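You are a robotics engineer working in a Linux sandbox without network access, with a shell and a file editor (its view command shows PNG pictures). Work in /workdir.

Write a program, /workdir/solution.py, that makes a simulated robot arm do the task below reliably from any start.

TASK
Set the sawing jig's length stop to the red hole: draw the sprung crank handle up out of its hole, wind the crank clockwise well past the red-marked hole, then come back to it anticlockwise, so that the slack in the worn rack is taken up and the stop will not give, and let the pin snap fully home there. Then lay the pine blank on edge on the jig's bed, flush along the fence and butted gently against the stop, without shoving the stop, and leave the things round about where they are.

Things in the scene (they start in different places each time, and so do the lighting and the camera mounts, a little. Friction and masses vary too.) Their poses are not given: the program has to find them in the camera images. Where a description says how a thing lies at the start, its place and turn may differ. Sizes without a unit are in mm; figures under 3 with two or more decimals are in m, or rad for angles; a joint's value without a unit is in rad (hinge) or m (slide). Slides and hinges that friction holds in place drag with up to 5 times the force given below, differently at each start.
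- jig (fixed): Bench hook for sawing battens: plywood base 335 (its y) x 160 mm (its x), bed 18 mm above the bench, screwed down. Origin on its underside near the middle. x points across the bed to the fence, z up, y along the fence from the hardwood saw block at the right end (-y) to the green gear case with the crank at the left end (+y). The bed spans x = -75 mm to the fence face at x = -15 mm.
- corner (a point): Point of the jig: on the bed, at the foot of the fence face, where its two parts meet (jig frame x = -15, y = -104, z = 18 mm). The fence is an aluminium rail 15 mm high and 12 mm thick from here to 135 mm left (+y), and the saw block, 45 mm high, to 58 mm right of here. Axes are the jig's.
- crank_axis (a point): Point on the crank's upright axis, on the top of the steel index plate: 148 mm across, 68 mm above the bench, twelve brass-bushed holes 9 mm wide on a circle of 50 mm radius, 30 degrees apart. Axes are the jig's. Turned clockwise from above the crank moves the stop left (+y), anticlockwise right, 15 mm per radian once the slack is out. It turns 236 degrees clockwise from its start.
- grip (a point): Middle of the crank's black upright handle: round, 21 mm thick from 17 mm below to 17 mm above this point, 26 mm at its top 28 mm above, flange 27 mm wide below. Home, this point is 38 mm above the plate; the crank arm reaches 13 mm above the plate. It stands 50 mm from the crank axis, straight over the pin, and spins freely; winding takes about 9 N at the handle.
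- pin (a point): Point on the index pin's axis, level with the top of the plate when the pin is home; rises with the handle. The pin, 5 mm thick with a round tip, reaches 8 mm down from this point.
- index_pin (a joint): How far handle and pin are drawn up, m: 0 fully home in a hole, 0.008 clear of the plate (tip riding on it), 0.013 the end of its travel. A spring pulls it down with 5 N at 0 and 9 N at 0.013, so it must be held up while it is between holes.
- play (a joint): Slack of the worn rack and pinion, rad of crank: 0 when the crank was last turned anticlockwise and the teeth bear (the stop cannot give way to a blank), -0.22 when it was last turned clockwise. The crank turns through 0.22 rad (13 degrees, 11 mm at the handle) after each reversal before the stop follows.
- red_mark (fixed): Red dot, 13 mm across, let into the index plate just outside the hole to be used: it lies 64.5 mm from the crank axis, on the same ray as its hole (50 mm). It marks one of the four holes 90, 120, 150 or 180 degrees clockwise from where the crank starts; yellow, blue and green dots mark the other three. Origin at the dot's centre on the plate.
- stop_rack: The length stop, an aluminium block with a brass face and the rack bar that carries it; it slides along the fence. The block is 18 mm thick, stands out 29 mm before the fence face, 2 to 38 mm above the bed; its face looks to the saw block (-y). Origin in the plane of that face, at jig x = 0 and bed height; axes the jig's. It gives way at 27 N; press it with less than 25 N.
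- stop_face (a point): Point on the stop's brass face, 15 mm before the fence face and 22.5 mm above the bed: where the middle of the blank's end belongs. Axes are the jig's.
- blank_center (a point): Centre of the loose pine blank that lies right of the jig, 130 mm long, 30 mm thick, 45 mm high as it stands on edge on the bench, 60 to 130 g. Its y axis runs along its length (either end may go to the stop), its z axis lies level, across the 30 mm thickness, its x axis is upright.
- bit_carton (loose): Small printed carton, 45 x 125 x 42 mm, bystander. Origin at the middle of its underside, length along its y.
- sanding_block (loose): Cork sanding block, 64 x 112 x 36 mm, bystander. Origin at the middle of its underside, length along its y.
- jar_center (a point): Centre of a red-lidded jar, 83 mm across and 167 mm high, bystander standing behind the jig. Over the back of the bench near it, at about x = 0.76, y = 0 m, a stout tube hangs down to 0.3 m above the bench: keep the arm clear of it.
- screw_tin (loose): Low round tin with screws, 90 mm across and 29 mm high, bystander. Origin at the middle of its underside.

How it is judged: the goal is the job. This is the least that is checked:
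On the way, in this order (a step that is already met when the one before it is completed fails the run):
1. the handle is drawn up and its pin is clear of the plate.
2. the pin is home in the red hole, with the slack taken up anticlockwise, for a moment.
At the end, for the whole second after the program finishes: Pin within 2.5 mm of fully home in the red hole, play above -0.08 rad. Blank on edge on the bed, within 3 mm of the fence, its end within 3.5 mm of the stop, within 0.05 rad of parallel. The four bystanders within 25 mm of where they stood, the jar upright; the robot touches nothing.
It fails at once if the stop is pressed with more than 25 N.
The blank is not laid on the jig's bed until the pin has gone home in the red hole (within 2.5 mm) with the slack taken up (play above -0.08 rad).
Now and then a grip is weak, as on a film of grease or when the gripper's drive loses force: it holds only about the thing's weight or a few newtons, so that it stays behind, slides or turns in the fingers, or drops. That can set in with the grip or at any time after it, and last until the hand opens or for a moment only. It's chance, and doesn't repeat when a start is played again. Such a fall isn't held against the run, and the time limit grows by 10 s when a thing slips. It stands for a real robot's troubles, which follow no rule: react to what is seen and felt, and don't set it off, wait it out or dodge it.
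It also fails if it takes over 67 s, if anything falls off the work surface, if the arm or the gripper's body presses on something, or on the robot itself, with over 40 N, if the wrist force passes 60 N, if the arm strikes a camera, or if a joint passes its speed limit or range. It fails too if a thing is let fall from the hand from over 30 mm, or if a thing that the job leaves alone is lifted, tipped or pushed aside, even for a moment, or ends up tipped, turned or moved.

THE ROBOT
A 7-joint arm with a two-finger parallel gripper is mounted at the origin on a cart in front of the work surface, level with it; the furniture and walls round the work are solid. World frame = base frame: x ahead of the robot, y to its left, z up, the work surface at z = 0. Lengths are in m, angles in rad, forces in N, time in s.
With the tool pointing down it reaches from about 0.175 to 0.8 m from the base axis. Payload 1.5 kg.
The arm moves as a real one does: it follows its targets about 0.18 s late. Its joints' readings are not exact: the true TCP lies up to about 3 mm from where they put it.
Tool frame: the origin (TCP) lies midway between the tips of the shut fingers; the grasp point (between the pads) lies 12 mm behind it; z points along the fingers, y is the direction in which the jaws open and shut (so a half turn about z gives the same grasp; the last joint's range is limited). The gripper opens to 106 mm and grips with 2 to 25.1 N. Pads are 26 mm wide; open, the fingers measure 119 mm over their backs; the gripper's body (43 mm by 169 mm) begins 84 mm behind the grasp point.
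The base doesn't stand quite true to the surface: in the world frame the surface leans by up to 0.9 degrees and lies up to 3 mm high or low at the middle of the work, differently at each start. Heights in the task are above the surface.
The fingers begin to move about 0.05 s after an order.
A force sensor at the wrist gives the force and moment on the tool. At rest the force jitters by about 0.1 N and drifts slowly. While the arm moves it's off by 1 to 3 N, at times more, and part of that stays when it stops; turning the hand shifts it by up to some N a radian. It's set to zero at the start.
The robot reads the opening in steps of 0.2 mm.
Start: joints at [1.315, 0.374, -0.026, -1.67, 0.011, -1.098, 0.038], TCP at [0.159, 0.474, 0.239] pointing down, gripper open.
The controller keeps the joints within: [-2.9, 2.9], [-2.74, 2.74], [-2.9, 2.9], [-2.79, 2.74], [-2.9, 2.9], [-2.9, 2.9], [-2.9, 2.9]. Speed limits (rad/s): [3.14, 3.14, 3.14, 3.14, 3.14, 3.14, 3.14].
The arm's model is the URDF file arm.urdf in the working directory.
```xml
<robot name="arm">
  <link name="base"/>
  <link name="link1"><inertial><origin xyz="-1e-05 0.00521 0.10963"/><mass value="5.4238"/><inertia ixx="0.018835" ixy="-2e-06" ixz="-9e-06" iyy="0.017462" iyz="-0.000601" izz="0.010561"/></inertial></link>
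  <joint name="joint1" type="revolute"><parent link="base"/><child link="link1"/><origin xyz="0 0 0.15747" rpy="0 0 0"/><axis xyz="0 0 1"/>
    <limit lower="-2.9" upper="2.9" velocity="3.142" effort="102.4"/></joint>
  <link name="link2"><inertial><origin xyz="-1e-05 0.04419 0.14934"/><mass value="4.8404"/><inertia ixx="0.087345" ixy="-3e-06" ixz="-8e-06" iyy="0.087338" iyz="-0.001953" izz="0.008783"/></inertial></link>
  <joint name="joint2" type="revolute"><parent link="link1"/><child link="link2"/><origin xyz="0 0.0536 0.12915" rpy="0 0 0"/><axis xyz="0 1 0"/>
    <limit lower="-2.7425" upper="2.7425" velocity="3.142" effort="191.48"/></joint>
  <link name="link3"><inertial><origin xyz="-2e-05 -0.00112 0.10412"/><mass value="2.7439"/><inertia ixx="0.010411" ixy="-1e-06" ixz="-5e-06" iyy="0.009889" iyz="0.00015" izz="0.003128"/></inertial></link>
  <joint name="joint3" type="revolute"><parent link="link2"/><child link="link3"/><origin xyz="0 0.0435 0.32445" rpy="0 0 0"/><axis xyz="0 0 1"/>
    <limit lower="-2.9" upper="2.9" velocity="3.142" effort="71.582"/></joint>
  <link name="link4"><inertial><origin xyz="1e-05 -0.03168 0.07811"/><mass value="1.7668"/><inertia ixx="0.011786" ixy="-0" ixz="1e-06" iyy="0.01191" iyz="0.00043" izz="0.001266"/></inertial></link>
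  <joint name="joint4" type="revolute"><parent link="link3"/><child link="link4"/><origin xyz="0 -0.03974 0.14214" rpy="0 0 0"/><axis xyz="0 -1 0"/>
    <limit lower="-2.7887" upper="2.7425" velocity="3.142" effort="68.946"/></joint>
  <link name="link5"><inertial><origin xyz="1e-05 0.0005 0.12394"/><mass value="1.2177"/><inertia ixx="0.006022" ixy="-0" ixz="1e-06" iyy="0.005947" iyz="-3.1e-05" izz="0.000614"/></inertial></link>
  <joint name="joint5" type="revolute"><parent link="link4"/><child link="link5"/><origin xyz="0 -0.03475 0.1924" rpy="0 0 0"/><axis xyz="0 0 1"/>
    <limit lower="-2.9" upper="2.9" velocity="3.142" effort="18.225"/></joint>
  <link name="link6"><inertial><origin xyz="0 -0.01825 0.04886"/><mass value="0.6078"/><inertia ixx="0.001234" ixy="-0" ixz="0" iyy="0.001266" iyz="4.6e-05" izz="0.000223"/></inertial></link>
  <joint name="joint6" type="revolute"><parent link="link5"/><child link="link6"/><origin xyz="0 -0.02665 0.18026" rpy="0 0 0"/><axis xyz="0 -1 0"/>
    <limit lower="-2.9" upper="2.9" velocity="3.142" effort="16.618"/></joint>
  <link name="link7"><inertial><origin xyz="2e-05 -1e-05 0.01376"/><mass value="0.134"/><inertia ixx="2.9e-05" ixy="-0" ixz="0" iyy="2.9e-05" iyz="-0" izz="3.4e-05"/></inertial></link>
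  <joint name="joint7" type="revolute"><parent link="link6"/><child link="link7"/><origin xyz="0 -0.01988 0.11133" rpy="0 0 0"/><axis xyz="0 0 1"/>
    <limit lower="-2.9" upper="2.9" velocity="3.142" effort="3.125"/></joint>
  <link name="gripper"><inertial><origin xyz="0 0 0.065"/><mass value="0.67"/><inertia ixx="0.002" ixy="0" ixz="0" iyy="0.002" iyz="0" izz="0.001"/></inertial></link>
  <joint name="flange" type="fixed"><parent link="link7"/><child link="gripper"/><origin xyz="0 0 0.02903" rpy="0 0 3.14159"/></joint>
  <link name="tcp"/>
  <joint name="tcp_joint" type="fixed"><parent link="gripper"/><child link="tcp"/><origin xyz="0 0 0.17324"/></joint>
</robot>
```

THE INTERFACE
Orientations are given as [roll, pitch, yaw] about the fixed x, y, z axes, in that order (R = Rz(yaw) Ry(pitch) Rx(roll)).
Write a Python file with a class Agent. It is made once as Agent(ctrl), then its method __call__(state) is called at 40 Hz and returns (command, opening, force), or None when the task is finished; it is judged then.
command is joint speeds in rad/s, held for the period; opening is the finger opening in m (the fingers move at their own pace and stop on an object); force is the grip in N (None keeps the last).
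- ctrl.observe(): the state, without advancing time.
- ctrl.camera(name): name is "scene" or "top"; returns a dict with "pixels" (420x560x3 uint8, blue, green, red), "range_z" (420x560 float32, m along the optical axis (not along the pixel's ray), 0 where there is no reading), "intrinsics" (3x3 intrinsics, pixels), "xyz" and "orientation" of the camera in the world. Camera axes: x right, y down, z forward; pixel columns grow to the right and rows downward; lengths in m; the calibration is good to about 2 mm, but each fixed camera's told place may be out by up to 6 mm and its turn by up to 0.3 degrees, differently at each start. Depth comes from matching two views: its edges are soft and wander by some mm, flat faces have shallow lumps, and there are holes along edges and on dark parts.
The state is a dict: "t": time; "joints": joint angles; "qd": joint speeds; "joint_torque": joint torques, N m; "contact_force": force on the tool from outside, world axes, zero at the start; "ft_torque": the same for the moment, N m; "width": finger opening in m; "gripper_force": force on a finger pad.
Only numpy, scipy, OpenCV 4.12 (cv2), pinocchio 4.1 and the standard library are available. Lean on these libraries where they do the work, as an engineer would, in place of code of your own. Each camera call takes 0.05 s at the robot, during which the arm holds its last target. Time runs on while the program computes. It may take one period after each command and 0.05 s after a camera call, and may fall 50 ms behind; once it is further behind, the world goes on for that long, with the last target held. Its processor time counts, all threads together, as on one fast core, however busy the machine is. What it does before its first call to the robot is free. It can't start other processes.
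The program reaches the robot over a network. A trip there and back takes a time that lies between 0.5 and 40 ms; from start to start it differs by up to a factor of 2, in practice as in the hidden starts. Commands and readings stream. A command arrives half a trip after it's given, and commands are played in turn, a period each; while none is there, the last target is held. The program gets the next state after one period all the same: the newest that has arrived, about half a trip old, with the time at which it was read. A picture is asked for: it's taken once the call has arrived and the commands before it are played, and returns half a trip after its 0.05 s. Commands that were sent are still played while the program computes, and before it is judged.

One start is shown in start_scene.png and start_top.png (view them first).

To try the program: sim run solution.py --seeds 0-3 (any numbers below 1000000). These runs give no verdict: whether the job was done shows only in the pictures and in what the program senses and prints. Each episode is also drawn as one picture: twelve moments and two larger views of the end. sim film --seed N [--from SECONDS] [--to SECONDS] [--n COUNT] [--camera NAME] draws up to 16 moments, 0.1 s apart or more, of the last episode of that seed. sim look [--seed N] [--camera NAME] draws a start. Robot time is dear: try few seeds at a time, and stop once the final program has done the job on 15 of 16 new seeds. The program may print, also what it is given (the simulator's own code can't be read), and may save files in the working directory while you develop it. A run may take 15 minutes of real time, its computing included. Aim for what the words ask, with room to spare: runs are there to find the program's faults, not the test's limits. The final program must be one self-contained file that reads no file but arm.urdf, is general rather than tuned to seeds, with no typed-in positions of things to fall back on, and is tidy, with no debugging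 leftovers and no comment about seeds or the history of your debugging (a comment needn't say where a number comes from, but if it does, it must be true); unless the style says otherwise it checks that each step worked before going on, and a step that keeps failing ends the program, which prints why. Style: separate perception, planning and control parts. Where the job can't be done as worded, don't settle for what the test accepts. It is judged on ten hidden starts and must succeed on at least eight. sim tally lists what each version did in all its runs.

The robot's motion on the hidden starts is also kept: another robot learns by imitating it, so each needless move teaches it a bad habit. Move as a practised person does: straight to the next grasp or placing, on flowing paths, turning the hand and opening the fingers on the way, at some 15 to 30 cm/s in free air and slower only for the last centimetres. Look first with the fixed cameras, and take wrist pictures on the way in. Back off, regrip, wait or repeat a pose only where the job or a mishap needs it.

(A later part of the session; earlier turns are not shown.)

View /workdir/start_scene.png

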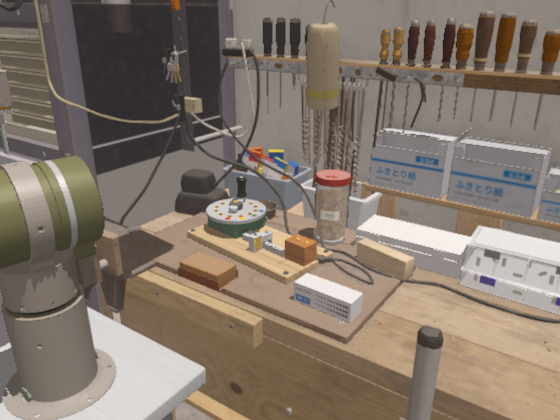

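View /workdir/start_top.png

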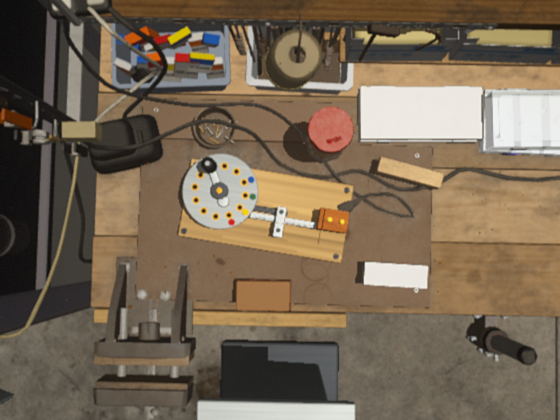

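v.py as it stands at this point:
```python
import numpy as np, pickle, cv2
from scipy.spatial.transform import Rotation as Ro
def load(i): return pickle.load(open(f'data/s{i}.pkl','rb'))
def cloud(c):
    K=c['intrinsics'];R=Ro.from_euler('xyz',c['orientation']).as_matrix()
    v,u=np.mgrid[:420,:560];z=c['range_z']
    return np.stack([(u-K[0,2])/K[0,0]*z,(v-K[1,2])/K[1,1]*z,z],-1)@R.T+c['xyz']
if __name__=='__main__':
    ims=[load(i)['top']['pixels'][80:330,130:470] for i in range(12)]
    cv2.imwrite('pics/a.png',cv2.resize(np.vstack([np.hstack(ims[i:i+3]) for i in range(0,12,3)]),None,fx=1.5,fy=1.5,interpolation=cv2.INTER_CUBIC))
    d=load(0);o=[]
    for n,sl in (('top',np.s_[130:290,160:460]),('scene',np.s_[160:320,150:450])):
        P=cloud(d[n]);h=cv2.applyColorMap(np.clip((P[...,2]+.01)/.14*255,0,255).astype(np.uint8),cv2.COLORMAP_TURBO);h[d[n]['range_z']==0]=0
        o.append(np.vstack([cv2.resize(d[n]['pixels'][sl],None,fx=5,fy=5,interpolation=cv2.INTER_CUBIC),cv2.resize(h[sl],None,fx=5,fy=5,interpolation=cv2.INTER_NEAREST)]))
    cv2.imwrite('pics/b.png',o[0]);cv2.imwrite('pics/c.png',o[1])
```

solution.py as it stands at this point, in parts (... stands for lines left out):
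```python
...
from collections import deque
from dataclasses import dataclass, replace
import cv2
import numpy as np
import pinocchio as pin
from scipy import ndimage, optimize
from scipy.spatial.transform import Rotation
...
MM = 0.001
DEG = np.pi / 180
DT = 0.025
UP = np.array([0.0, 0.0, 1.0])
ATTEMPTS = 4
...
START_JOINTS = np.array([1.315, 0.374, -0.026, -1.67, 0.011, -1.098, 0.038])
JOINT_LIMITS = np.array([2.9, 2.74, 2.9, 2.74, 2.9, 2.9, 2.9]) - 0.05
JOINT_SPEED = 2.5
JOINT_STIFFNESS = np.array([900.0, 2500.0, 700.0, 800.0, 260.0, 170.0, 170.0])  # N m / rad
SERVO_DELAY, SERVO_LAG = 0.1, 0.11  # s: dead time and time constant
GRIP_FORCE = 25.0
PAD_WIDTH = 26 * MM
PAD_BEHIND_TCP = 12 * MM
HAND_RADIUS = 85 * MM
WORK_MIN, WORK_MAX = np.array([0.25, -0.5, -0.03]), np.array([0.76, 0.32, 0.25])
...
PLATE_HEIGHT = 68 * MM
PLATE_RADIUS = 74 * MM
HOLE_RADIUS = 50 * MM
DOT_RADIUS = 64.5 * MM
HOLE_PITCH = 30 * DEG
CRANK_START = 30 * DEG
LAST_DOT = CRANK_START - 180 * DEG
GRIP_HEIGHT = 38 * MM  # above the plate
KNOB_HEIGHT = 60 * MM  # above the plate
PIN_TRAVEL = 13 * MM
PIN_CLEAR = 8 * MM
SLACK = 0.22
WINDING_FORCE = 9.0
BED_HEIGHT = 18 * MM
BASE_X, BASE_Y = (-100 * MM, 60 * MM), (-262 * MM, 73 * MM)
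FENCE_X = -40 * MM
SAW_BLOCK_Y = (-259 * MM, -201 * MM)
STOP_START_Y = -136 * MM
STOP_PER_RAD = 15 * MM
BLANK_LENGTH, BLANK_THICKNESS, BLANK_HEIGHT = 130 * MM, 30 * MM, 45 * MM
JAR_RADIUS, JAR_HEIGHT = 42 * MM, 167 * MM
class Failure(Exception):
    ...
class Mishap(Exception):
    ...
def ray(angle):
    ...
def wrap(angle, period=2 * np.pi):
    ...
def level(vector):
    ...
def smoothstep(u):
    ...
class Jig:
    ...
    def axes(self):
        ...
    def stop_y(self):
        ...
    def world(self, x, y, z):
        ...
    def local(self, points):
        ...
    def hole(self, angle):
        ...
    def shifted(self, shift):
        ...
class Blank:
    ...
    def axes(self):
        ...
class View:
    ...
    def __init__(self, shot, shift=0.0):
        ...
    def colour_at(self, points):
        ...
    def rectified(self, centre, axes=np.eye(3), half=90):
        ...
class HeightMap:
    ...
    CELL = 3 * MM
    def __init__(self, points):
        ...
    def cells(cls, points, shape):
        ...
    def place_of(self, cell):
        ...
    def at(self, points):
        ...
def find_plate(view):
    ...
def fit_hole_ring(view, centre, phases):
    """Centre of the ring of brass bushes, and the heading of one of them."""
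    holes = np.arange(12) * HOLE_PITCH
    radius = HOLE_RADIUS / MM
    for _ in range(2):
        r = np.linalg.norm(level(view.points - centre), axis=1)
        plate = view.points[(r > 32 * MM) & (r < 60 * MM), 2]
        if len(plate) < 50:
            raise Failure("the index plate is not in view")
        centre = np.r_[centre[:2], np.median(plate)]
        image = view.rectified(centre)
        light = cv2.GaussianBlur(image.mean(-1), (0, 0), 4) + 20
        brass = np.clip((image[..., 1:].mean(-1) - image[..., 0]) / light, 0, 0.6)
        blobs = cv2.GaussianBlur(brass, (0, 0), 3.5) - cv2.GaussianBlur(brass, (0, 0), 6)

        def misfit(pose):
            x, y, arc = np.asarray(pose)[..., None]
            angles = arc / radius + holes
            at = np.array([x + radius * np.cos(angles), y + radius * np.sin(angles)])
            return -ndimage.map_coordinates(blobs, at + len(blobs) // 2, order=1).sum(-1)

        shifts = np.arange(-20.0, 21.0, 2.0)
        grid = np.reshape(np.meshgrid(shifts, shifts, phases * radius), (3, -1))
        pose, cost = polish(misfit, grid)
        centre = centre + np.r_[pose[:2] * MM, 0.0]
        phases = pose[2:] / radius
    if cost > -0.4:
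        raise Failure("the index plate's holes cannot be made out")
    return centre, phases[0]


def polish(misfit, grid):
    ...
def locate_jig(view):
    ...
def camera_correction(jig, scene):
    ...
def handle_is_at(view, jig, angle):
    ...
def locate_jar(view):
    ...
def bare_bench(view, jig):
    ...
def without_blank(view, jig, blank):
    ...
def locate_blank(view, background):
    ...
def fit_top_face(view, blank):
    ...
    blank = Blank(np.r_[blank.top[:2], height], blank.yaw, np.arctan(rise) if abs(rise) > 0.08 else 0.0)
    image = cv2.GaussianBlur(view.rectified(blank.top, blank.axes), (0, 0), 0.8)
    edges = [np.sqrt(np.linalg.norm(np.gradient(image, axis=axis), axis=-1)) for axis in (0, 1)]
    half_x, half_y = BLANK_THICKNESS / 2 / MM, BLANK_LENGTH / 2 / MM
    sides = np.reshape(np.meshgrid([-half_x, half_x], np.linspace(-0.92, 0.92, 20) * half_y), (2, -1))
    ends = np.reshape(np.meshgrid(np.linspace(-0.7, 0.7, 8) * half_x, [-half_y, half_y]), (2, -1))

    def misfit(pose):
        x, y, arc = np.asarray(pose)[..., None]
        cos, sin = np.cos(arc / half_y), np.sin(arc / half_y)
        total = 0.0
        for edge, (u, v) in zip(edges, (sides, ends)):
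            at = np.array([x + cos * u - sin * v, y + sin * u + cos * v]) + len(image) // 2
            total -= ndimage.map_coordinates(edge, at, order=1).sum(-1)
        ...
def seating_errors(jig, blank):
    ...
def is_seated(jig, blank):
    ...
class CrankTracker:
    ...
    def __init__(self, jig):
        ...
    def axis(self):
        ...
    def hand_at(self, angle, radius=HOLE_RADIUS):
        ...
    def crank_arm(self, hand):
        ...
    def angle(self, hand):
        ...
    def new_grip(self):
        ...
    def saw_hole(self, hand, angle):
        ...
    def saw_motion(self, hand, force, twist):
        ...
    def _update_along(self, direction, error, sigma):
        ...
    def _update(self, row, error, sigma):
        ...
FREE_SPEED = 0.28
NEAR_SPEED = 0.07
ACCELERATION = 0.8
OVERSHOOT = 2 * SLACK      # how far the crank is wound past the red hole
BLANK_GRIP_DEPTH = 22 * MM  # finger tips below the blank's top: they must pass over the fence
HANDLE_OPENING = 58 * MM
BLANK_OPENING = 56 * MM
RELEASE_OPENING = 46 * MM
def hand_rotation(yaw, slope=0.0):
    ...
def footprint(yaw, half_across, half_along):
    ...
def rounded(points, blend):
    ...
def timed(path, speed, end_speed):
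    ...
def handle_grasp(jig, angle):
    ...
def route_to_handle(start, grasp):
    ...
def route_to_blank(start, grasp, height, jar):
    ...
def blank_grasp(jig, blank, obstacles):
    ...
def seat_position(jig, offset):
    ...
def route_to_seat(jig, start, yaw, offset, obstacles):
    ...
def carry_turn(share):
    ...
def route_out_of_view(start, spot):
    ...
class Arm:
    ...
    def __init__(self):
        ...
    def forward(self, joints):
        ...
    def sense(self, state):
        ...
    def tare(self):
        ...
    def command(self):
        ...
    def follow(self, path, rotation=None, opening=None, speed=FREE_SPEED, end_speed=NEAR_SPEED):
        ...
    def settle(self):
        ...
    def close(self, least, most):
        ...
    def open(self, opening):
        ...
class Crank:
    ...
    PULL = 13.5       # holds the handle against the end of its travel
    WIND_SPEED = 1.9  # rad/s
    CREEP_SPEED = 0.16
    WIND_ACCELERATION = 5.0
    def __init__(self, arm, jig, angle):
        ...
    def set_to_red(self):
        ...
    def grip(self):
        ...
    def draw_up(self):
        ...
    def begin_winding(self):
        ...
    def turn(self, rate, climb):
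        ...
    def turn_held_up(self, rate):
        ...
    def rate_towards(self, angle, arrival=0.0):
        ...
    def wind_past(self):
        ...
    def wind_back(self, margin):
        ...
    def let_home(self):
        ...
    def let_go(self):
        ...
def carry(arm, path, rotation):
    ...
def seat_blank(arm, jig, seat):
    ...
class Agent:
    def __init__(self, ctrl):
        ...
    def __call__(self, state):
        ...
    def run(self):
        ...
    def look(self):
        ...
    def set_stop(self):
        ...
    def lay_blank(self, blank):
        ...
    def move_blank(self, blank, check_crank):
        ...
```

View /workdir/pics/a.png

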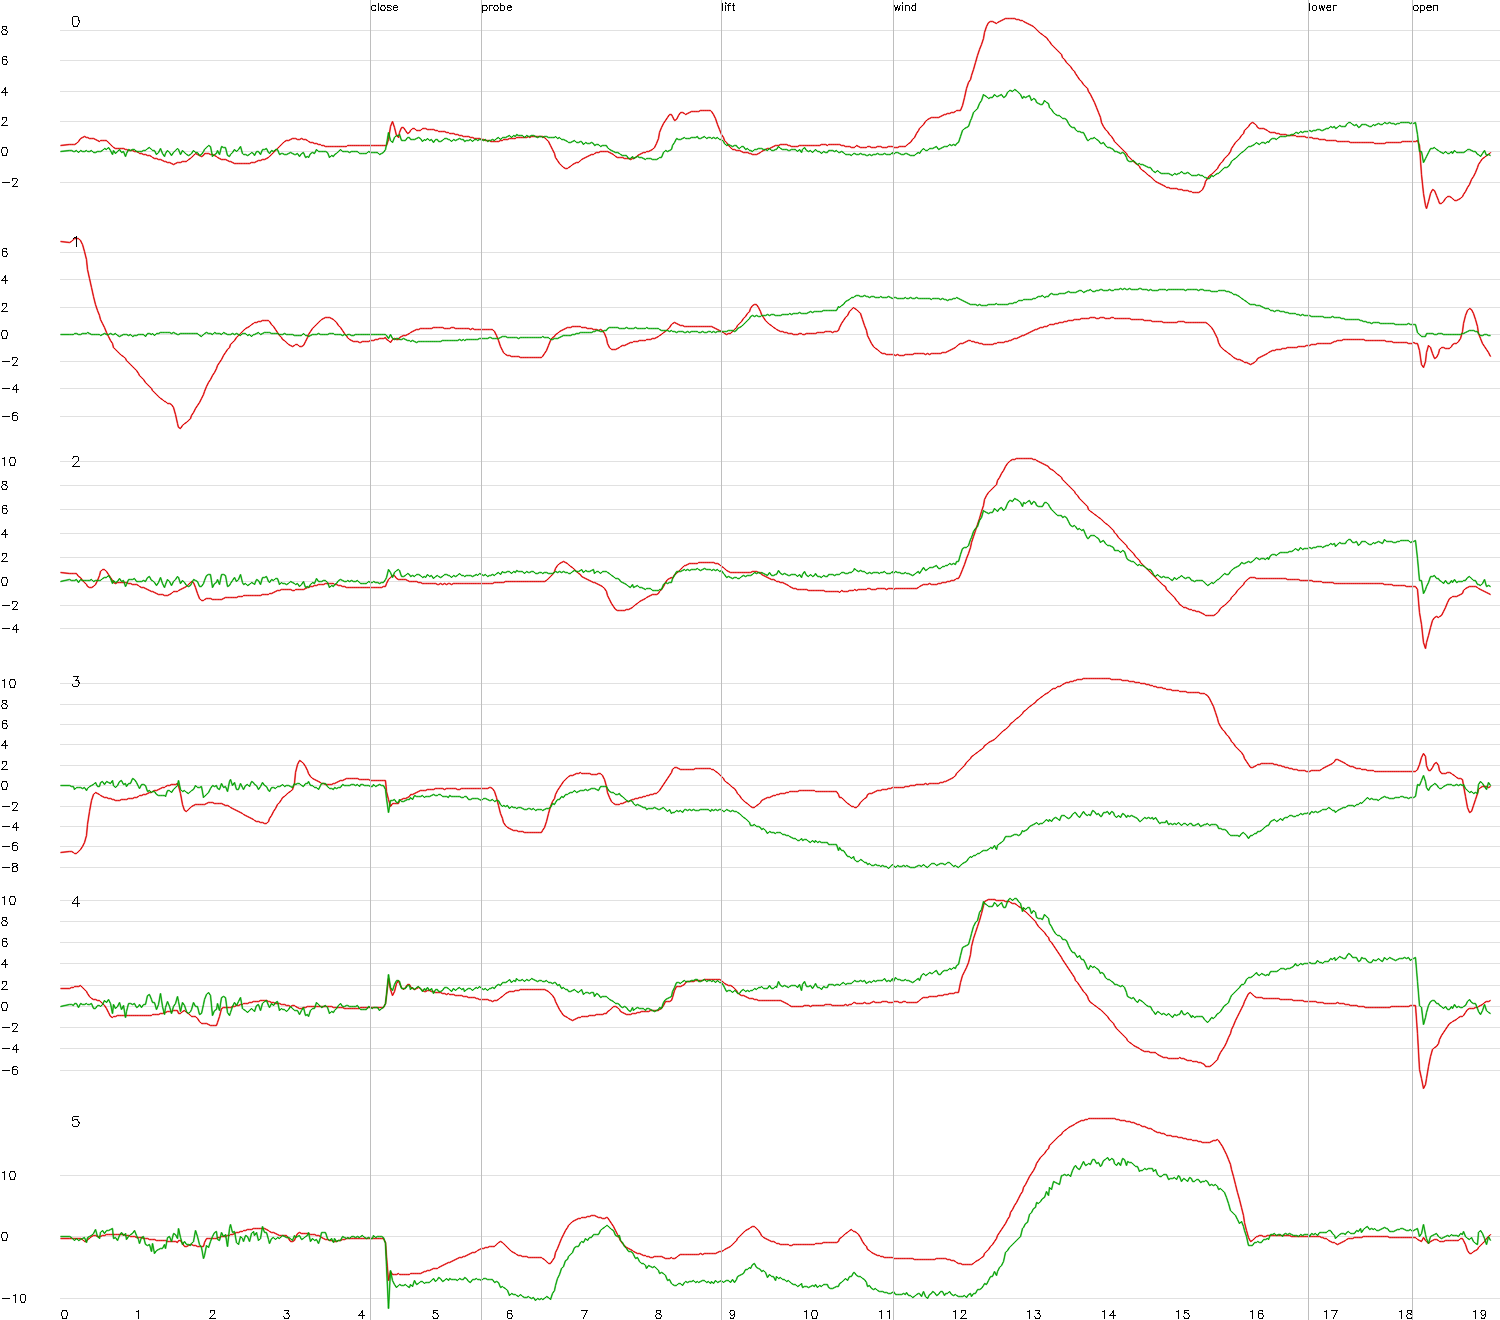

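```bash
cd /workdir; cat > t2.py <<'E'
from v import load
import solution
from solution import *
op=solution.polish
def pp(m,g):
    r=op(m,g);print('   ',g[:,m(g).argmin()].round(1),m(g).min().round(2),r[0].round(1),round(r[1],2));return r
G=[]
for i in range(12):
    d=load(i);v=View(d['top']);jig=locate_jig(v)
    if i==3:
        solution.polish=pp
        try:camera_correction(jig,View(d['scene']))
        except Failure:pass
        solution.polish=op
    G.append(HeightMap(v.points-[0,0,jig.axis[2]-.068]).grid)
G=np.percentile(G,30,axis=0)[::-1,::-1]
cv2.imwrite('pics/a.png',cv2.resize(cv2.applyColorMap(np.clip((G+.01)/.02*255,0,255).astype(np.uint8),cv2.COLORMAP_TURBO),None,fx=4,fy=4))
E
python3 t2.py
```

View /workdir/pics/a.png

```text
    [  8.  -16.    2.4] -0.16 [  8.5 -17.1   4.1] -0.17
    [-2.  -2.   4.1] -0.16 [-1.9 -1.5  3.5] -0.17
```

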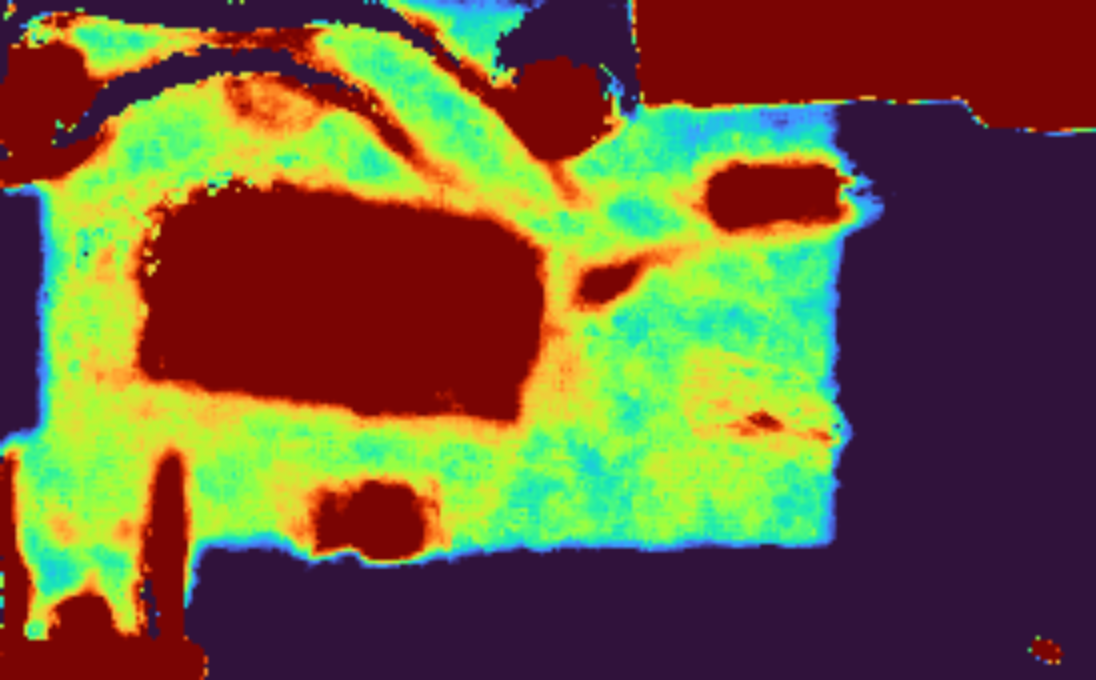

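```bash
cd /workdir; cat > t2.py <<'E'
from v import load
import solution
from solution import *
op=solution.polish
def pp(m,g):
    r=op(m,g);print('   ',g[:,m(g).argmin()].round(1),m(g).min().round(2),r[0].round(1),round(r[1],2));return r
solution.polish=pp
for i in range(12):
    d=load(i);v=View(d['top']);print(i,find_plate(v));jig=locate_jig(v);print(jig)
E
python3 t2.py
```

```text
0 [0.5665 0.1225 0.    ]
    [-2.  2. 12.] -1.36 [-2.5  1.5 11.5] -1.37
    [ 0.   0.  11.5] -1.37 [-0.2  0.4 11.5] -1.37
Jig(axis=array([0.56379923, 0.12440398, 0.0763516 ]), yaw=np.float64(-0.2935389430609554), red=np.float64(-1.5707963267948968), bed_z=np.float64(0.025547546226258433))
1 [0.5275 0.2005 0.    ]
    [ 2.  2. 12.] -1.08 [ 2.2  2.8 11.2] -1.11
    [ 0.   0.  11.2] -1.11 [-0.1  0.  11.1] -1.11
Jig(axis=array([0.52956838, 0.20329006, 0.07251296]), yaw=np.float64(0.22194949207794146), red=np.float64(-1.0471975511965979), bed_z=np.float64(0.02072159693508424))
2 [0.5605 0.1015 0.    ]
    [ 4.  2. 16.] -1.23 [ 2.1  2.9 16.2] -1.24
    [ 0.   0.  16.2] -1.24 [ 0.1 -0.1 16.2] -1.24
Jig(axis=array([0.5626117 , 0.10430221, 0.07873153]), yaw=np.float64(-0.19964216757883513), red=np.float64(-1.5707963267948968), bed_z=np.float64(0.023700520274560266))
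3 [0.5365 0.1315 0.    ]
    [-2.  4.  4.] -1.29 [-1.   5.1  2.4] -1.3
    [0.  0.  2.4] -1.3 [0.  0.1 2.4] -1.3
Jig(axis=array([0.53558315, 0.13660716, 0.06887725]), yaw=np.float64(0.04811329704375922), red=np.float64(-1.5707963267948968), bed_z=np.float64(0.016982850716042663))
4 [0.5665 0.1015 0.    ]
    [-2.  0. 16.] -1.32 [-1.   1.9 15.2] -1.33
    [ 0.   0.  15.2] -1.32 [ 0.1  0.1 15.2] -1.32
Jig(axis=array([0.56552323, 0.10352923, 0.06213003]), yaw=np.float64(-0.2200824236748833), red=np.float64(-1.0471975511965979), bed_z=np.float64(0.01225488878468739))
5 [0.5515 0.1795 0.    ]
    [-2. -4. 22.] -1.35 [-0.8 -3.8 21.4] -1.36
    [ 0.   0.  21.4] -1.36 [ 0.2  0.  21.4] -1.36
Jig(axis=array([0.55096283, 0.17577438, 0.06567566]), yaw=np.float64(-0.09535343413286235), red=np.float64(-2.0943951023931957), bed_z=np.float64(0.009176877284407747))
6 [0.5515 0.1495 0.    ]
    [ 0. -2. 24.] -1.15 [-0.9 -1.9 23.1] -1.17
    [ 0.   0.  23.1] -1.17 [ 0.   0.  23.2] -1.17
Jig(axis=array([0.55057497, 0.14756785, 0.07806484]), yaw=np.float64(-0.060414792783232585), red=np.float64(-2.0943951023931957), bed_z=np.float64(0.028893317705776855))
7 [0.5725 0.1825 0.    ]
    [ 2.  0. 20.] -1.19 [ 2.6 -0.4 19.5] -1.2
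    [ 0.   0.  19.5] -1.2 [-0.6  0.5 19.6] -1.2
Jig(axis=array([0.57448029, 0.18259338, 0.07335318]), yaw=np.float64(-0.13249454562226148), red=np.float64(-2.0943951023931957), bed_z=np.float64(0.01889174810921823))
8 [0.5365 0.1975 0.    ]
    [-2. -2.  8.] -1.41 [-1.3 -1.7  8.1] -1.41
    [0.  0.  8.1] -1.41 [-0.  -0.5  8.5] -1.41
Jig(axis=array([0.53515509, 0.19530469, 0.07134024]), yaw=np.float64(0.17004987697458418), red=np.float64(-2.0943951023931957), bed_z=np.float64(0.01833975014250544))
9 [0.5425 0.1795 0.    ]
    [ 2.  0. 12.] -1.32 [ 2.   1.7 11.1] -1.33
    [ 0.   0.  11.1] -1.33 [-0.1 -0.2 11.1] -1.33
Jig(axis=array([0.54441773, 0.18103212, 0.06606782]), yaw=np.float64(0.22129432492823398), red=np.float64(-1.0471975511965979), bed_z=np.float64(0.017177583507938854))
10 [0.5635 0.1255 0.    ]
    [ 2.  2. 18.] -1.32 [ 2.   0.9 17.1] -1.34
    [ 0.   0.  17.1] -1.34 [-0.  -0.1 17.1] -1.34
Jig(axis=array([0.56546058, 0.12628934, 0.06777404]), yaw=np.float64(-0.18067346017477526), red=np.float64(-1.5707963267948968), bed_z=np.float64(0.017015811239450174))
11 [0.5575 0.1015 0.    ]
    [ 0.  4. 14.] -1.25 [-0.   5.  14.2] -1.28
    [ 0.   0.  14.2] -1.28 [ 0.   0.  14.2] -1.28
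Jig(axis=array([0.55749609, 0.1065164 , 0.0613466 ]), yaw=np.float64(-0.23952880392732112), red=np.float64(-2.0943951023931957), bed_z=np.float64(0.010142157757527803))
```

```bash
cd /workdir; python3 - <<'E'
s=open('solution.py').read()
s=s.replace('''        plate = view.points[(r > 32 * MM) & (r < 60 * MM), 2]
''','''        z = view.points[:, 2]
        plate = z[(r > 32 * MM) & (r < 60 * MM) & (np.abs(z - PLATE_HEIGHT) < 18 * MM)]
''')
a=s.index("        image = view.rectified(centre)\n");b=s.index("        def misfit(pose):\n            x, y, arc")
s=s[:a]+'''        blue = view.rectified(centre)[..., 0]  # brass and the dark of a hole both lack blue
        steel = cv2.morphologyEx(blue, cv2.MORPH_CLOSE, cv2.getStructuringElement(cv2.MORPH_ELLIPSE, (21, 21)))
        bush = 1 - blue / (steel + 1)
        blobs = cv2.GaussianBlur(bush, (0, 0), 4) - cv2.GaussianBlur(bush, (0, 0), 6)

'''+s[b:]
s=s.replace("if cost > -0.4:","if cost > -0.3:")
open('solution.py','w').write(s)
E
cat > t2.py <<'E'
from v import load
import solution
from solution import *
op=solution.polish;C=[]
def pp(m,g):
    r=op(m,g);C.append(round(r[1],2));return r
solution.polish=pp
def edge(v,jig,x,ys,z,ch):
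    gx=np.arange(-8,8.1,.25)*MM+x;im=v.colour_at(np.array([[jig.world(a,y,z) for a in gx] for y in ys]))[...,ch]
    d=np.abs(np.gradient(im,axis=1));w=np.clip(d-.6*d.max(1,keepdims=True),0,None);e=(w*gx).sum(1)/w.sum(1)
    from scipy.stats import theilslopes
    return round(theilslopes(e,ys)[0]/DEG,2),round(np.median(e)*1e3,1)
for i in range(12):
    d=load(i);v=View(d['top']);C.clear();jig=locate_jig(v);j2=locate_jig(View(d['top2']));a,ph=fit_hole_ring(View(d['scene']),jig.axis,np.array([jig.yaw]))
    print(i,(jig.axis*1e3).round(1),round(jig.yaw/DEG,2),round((j2.yaw-jig.yaw)/DEG,2),((a-jig.axis)*1e3).round(1),round((ph-jig.yaw)/DEG,1),*C[1::2],'edge',*edge(v,jig,-.1,np.arange(-.24,.05,.005),jig.axis[2]-.05,1),'fence',*edge(v,jig,-.04,np.arange(-.195,-.145,.002),jig.axis[2]-.035,0))
E
python3 t2.py
```

```text
0 [563.7 124.2  75.9] -13.93 -0.02 [-4.7 -5.4  0.2] -1.6 -2.48 -2.48 -1.2 edge 0.18 -99.2 fence 0.56 -40.4
1 [530.4 199.6  72.2] 12.68 0.05 [ 4.7 -7.6 -3.3] -0.6 -2.5 -2.5 -1.47 edge -0.15 -99.1 fence -0.09 -39.2
2 [562.7 100.9  78.2] -11.55 0.02 [-9.1  1.3 -7.8] -1.2 -2.46 -2.46 -1.38 edge 0.19 -99.0 fence -2.3 -39.6
3 [535.7 133.5  68.5] 2.38 -0.02 [-0.4  8.1 -4.2] 1.1 -2.55 -2.55 -1.52 edge -0.05 -97.8 fence -0.14 -38.4
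4 [566.7 101.5  62. ] -12.54 0.07 [3.  1.9 7.6] -0.1 -2.57 -2.57 -1.5 edge -0.23 -99.0 fence -0.98 -38.6
5 [550.3 178.   65.5] -5.44 0.03 [0.2 0.9 3.4] -0.8 -2.57 -2.57 -1.35 edge -0.09 -99.0 fence 1.4 -39.2
6 [551.2 150.9  77.7] -3.45 0.0 [ 4.4  8.8 -4.3] -0.9 -2.28 -2.28 -1.46 edge -0.02 -98.9 fence 1.21 -39.3
7 [572.4 179.6  72.5] -7.8 0.03 [-2.7 -1.4 -1.8] -1.8 -2.54 -2.55 -1.33 edge -0.06 -98.4 fence 2.17 -38.4
8 [535.6 194.1  70.9] 8.06 0.1 [ 7.   4.7 -3.4] 0.5 -2.63 -2.63 -1.51 edge 0.0 -98.9 fence -0.55 -39.4
9 [546.2 179.2  65.8] 12.34 0.09 [-8.3  2.4  4.1] -0.6 -2.52 -2.52 -1.51 edge 0.06 -100.6 fence -0.11 -41.0
10 [562.  127.3  67.2] -10.27 0.01 [7.3 2.7 5.7] -1.3 -2.29 -2.29 -1.15 edge -0.18 -99.9 fence -2.38 -39.8
11 [558.5 103.5  61.1] -13.73 -0.03 [1.6 0.1 0.9] 1.0 -2.54 -2.54 -1.38 edge -0.27 -98.7 fence -0.62 -39.1
```

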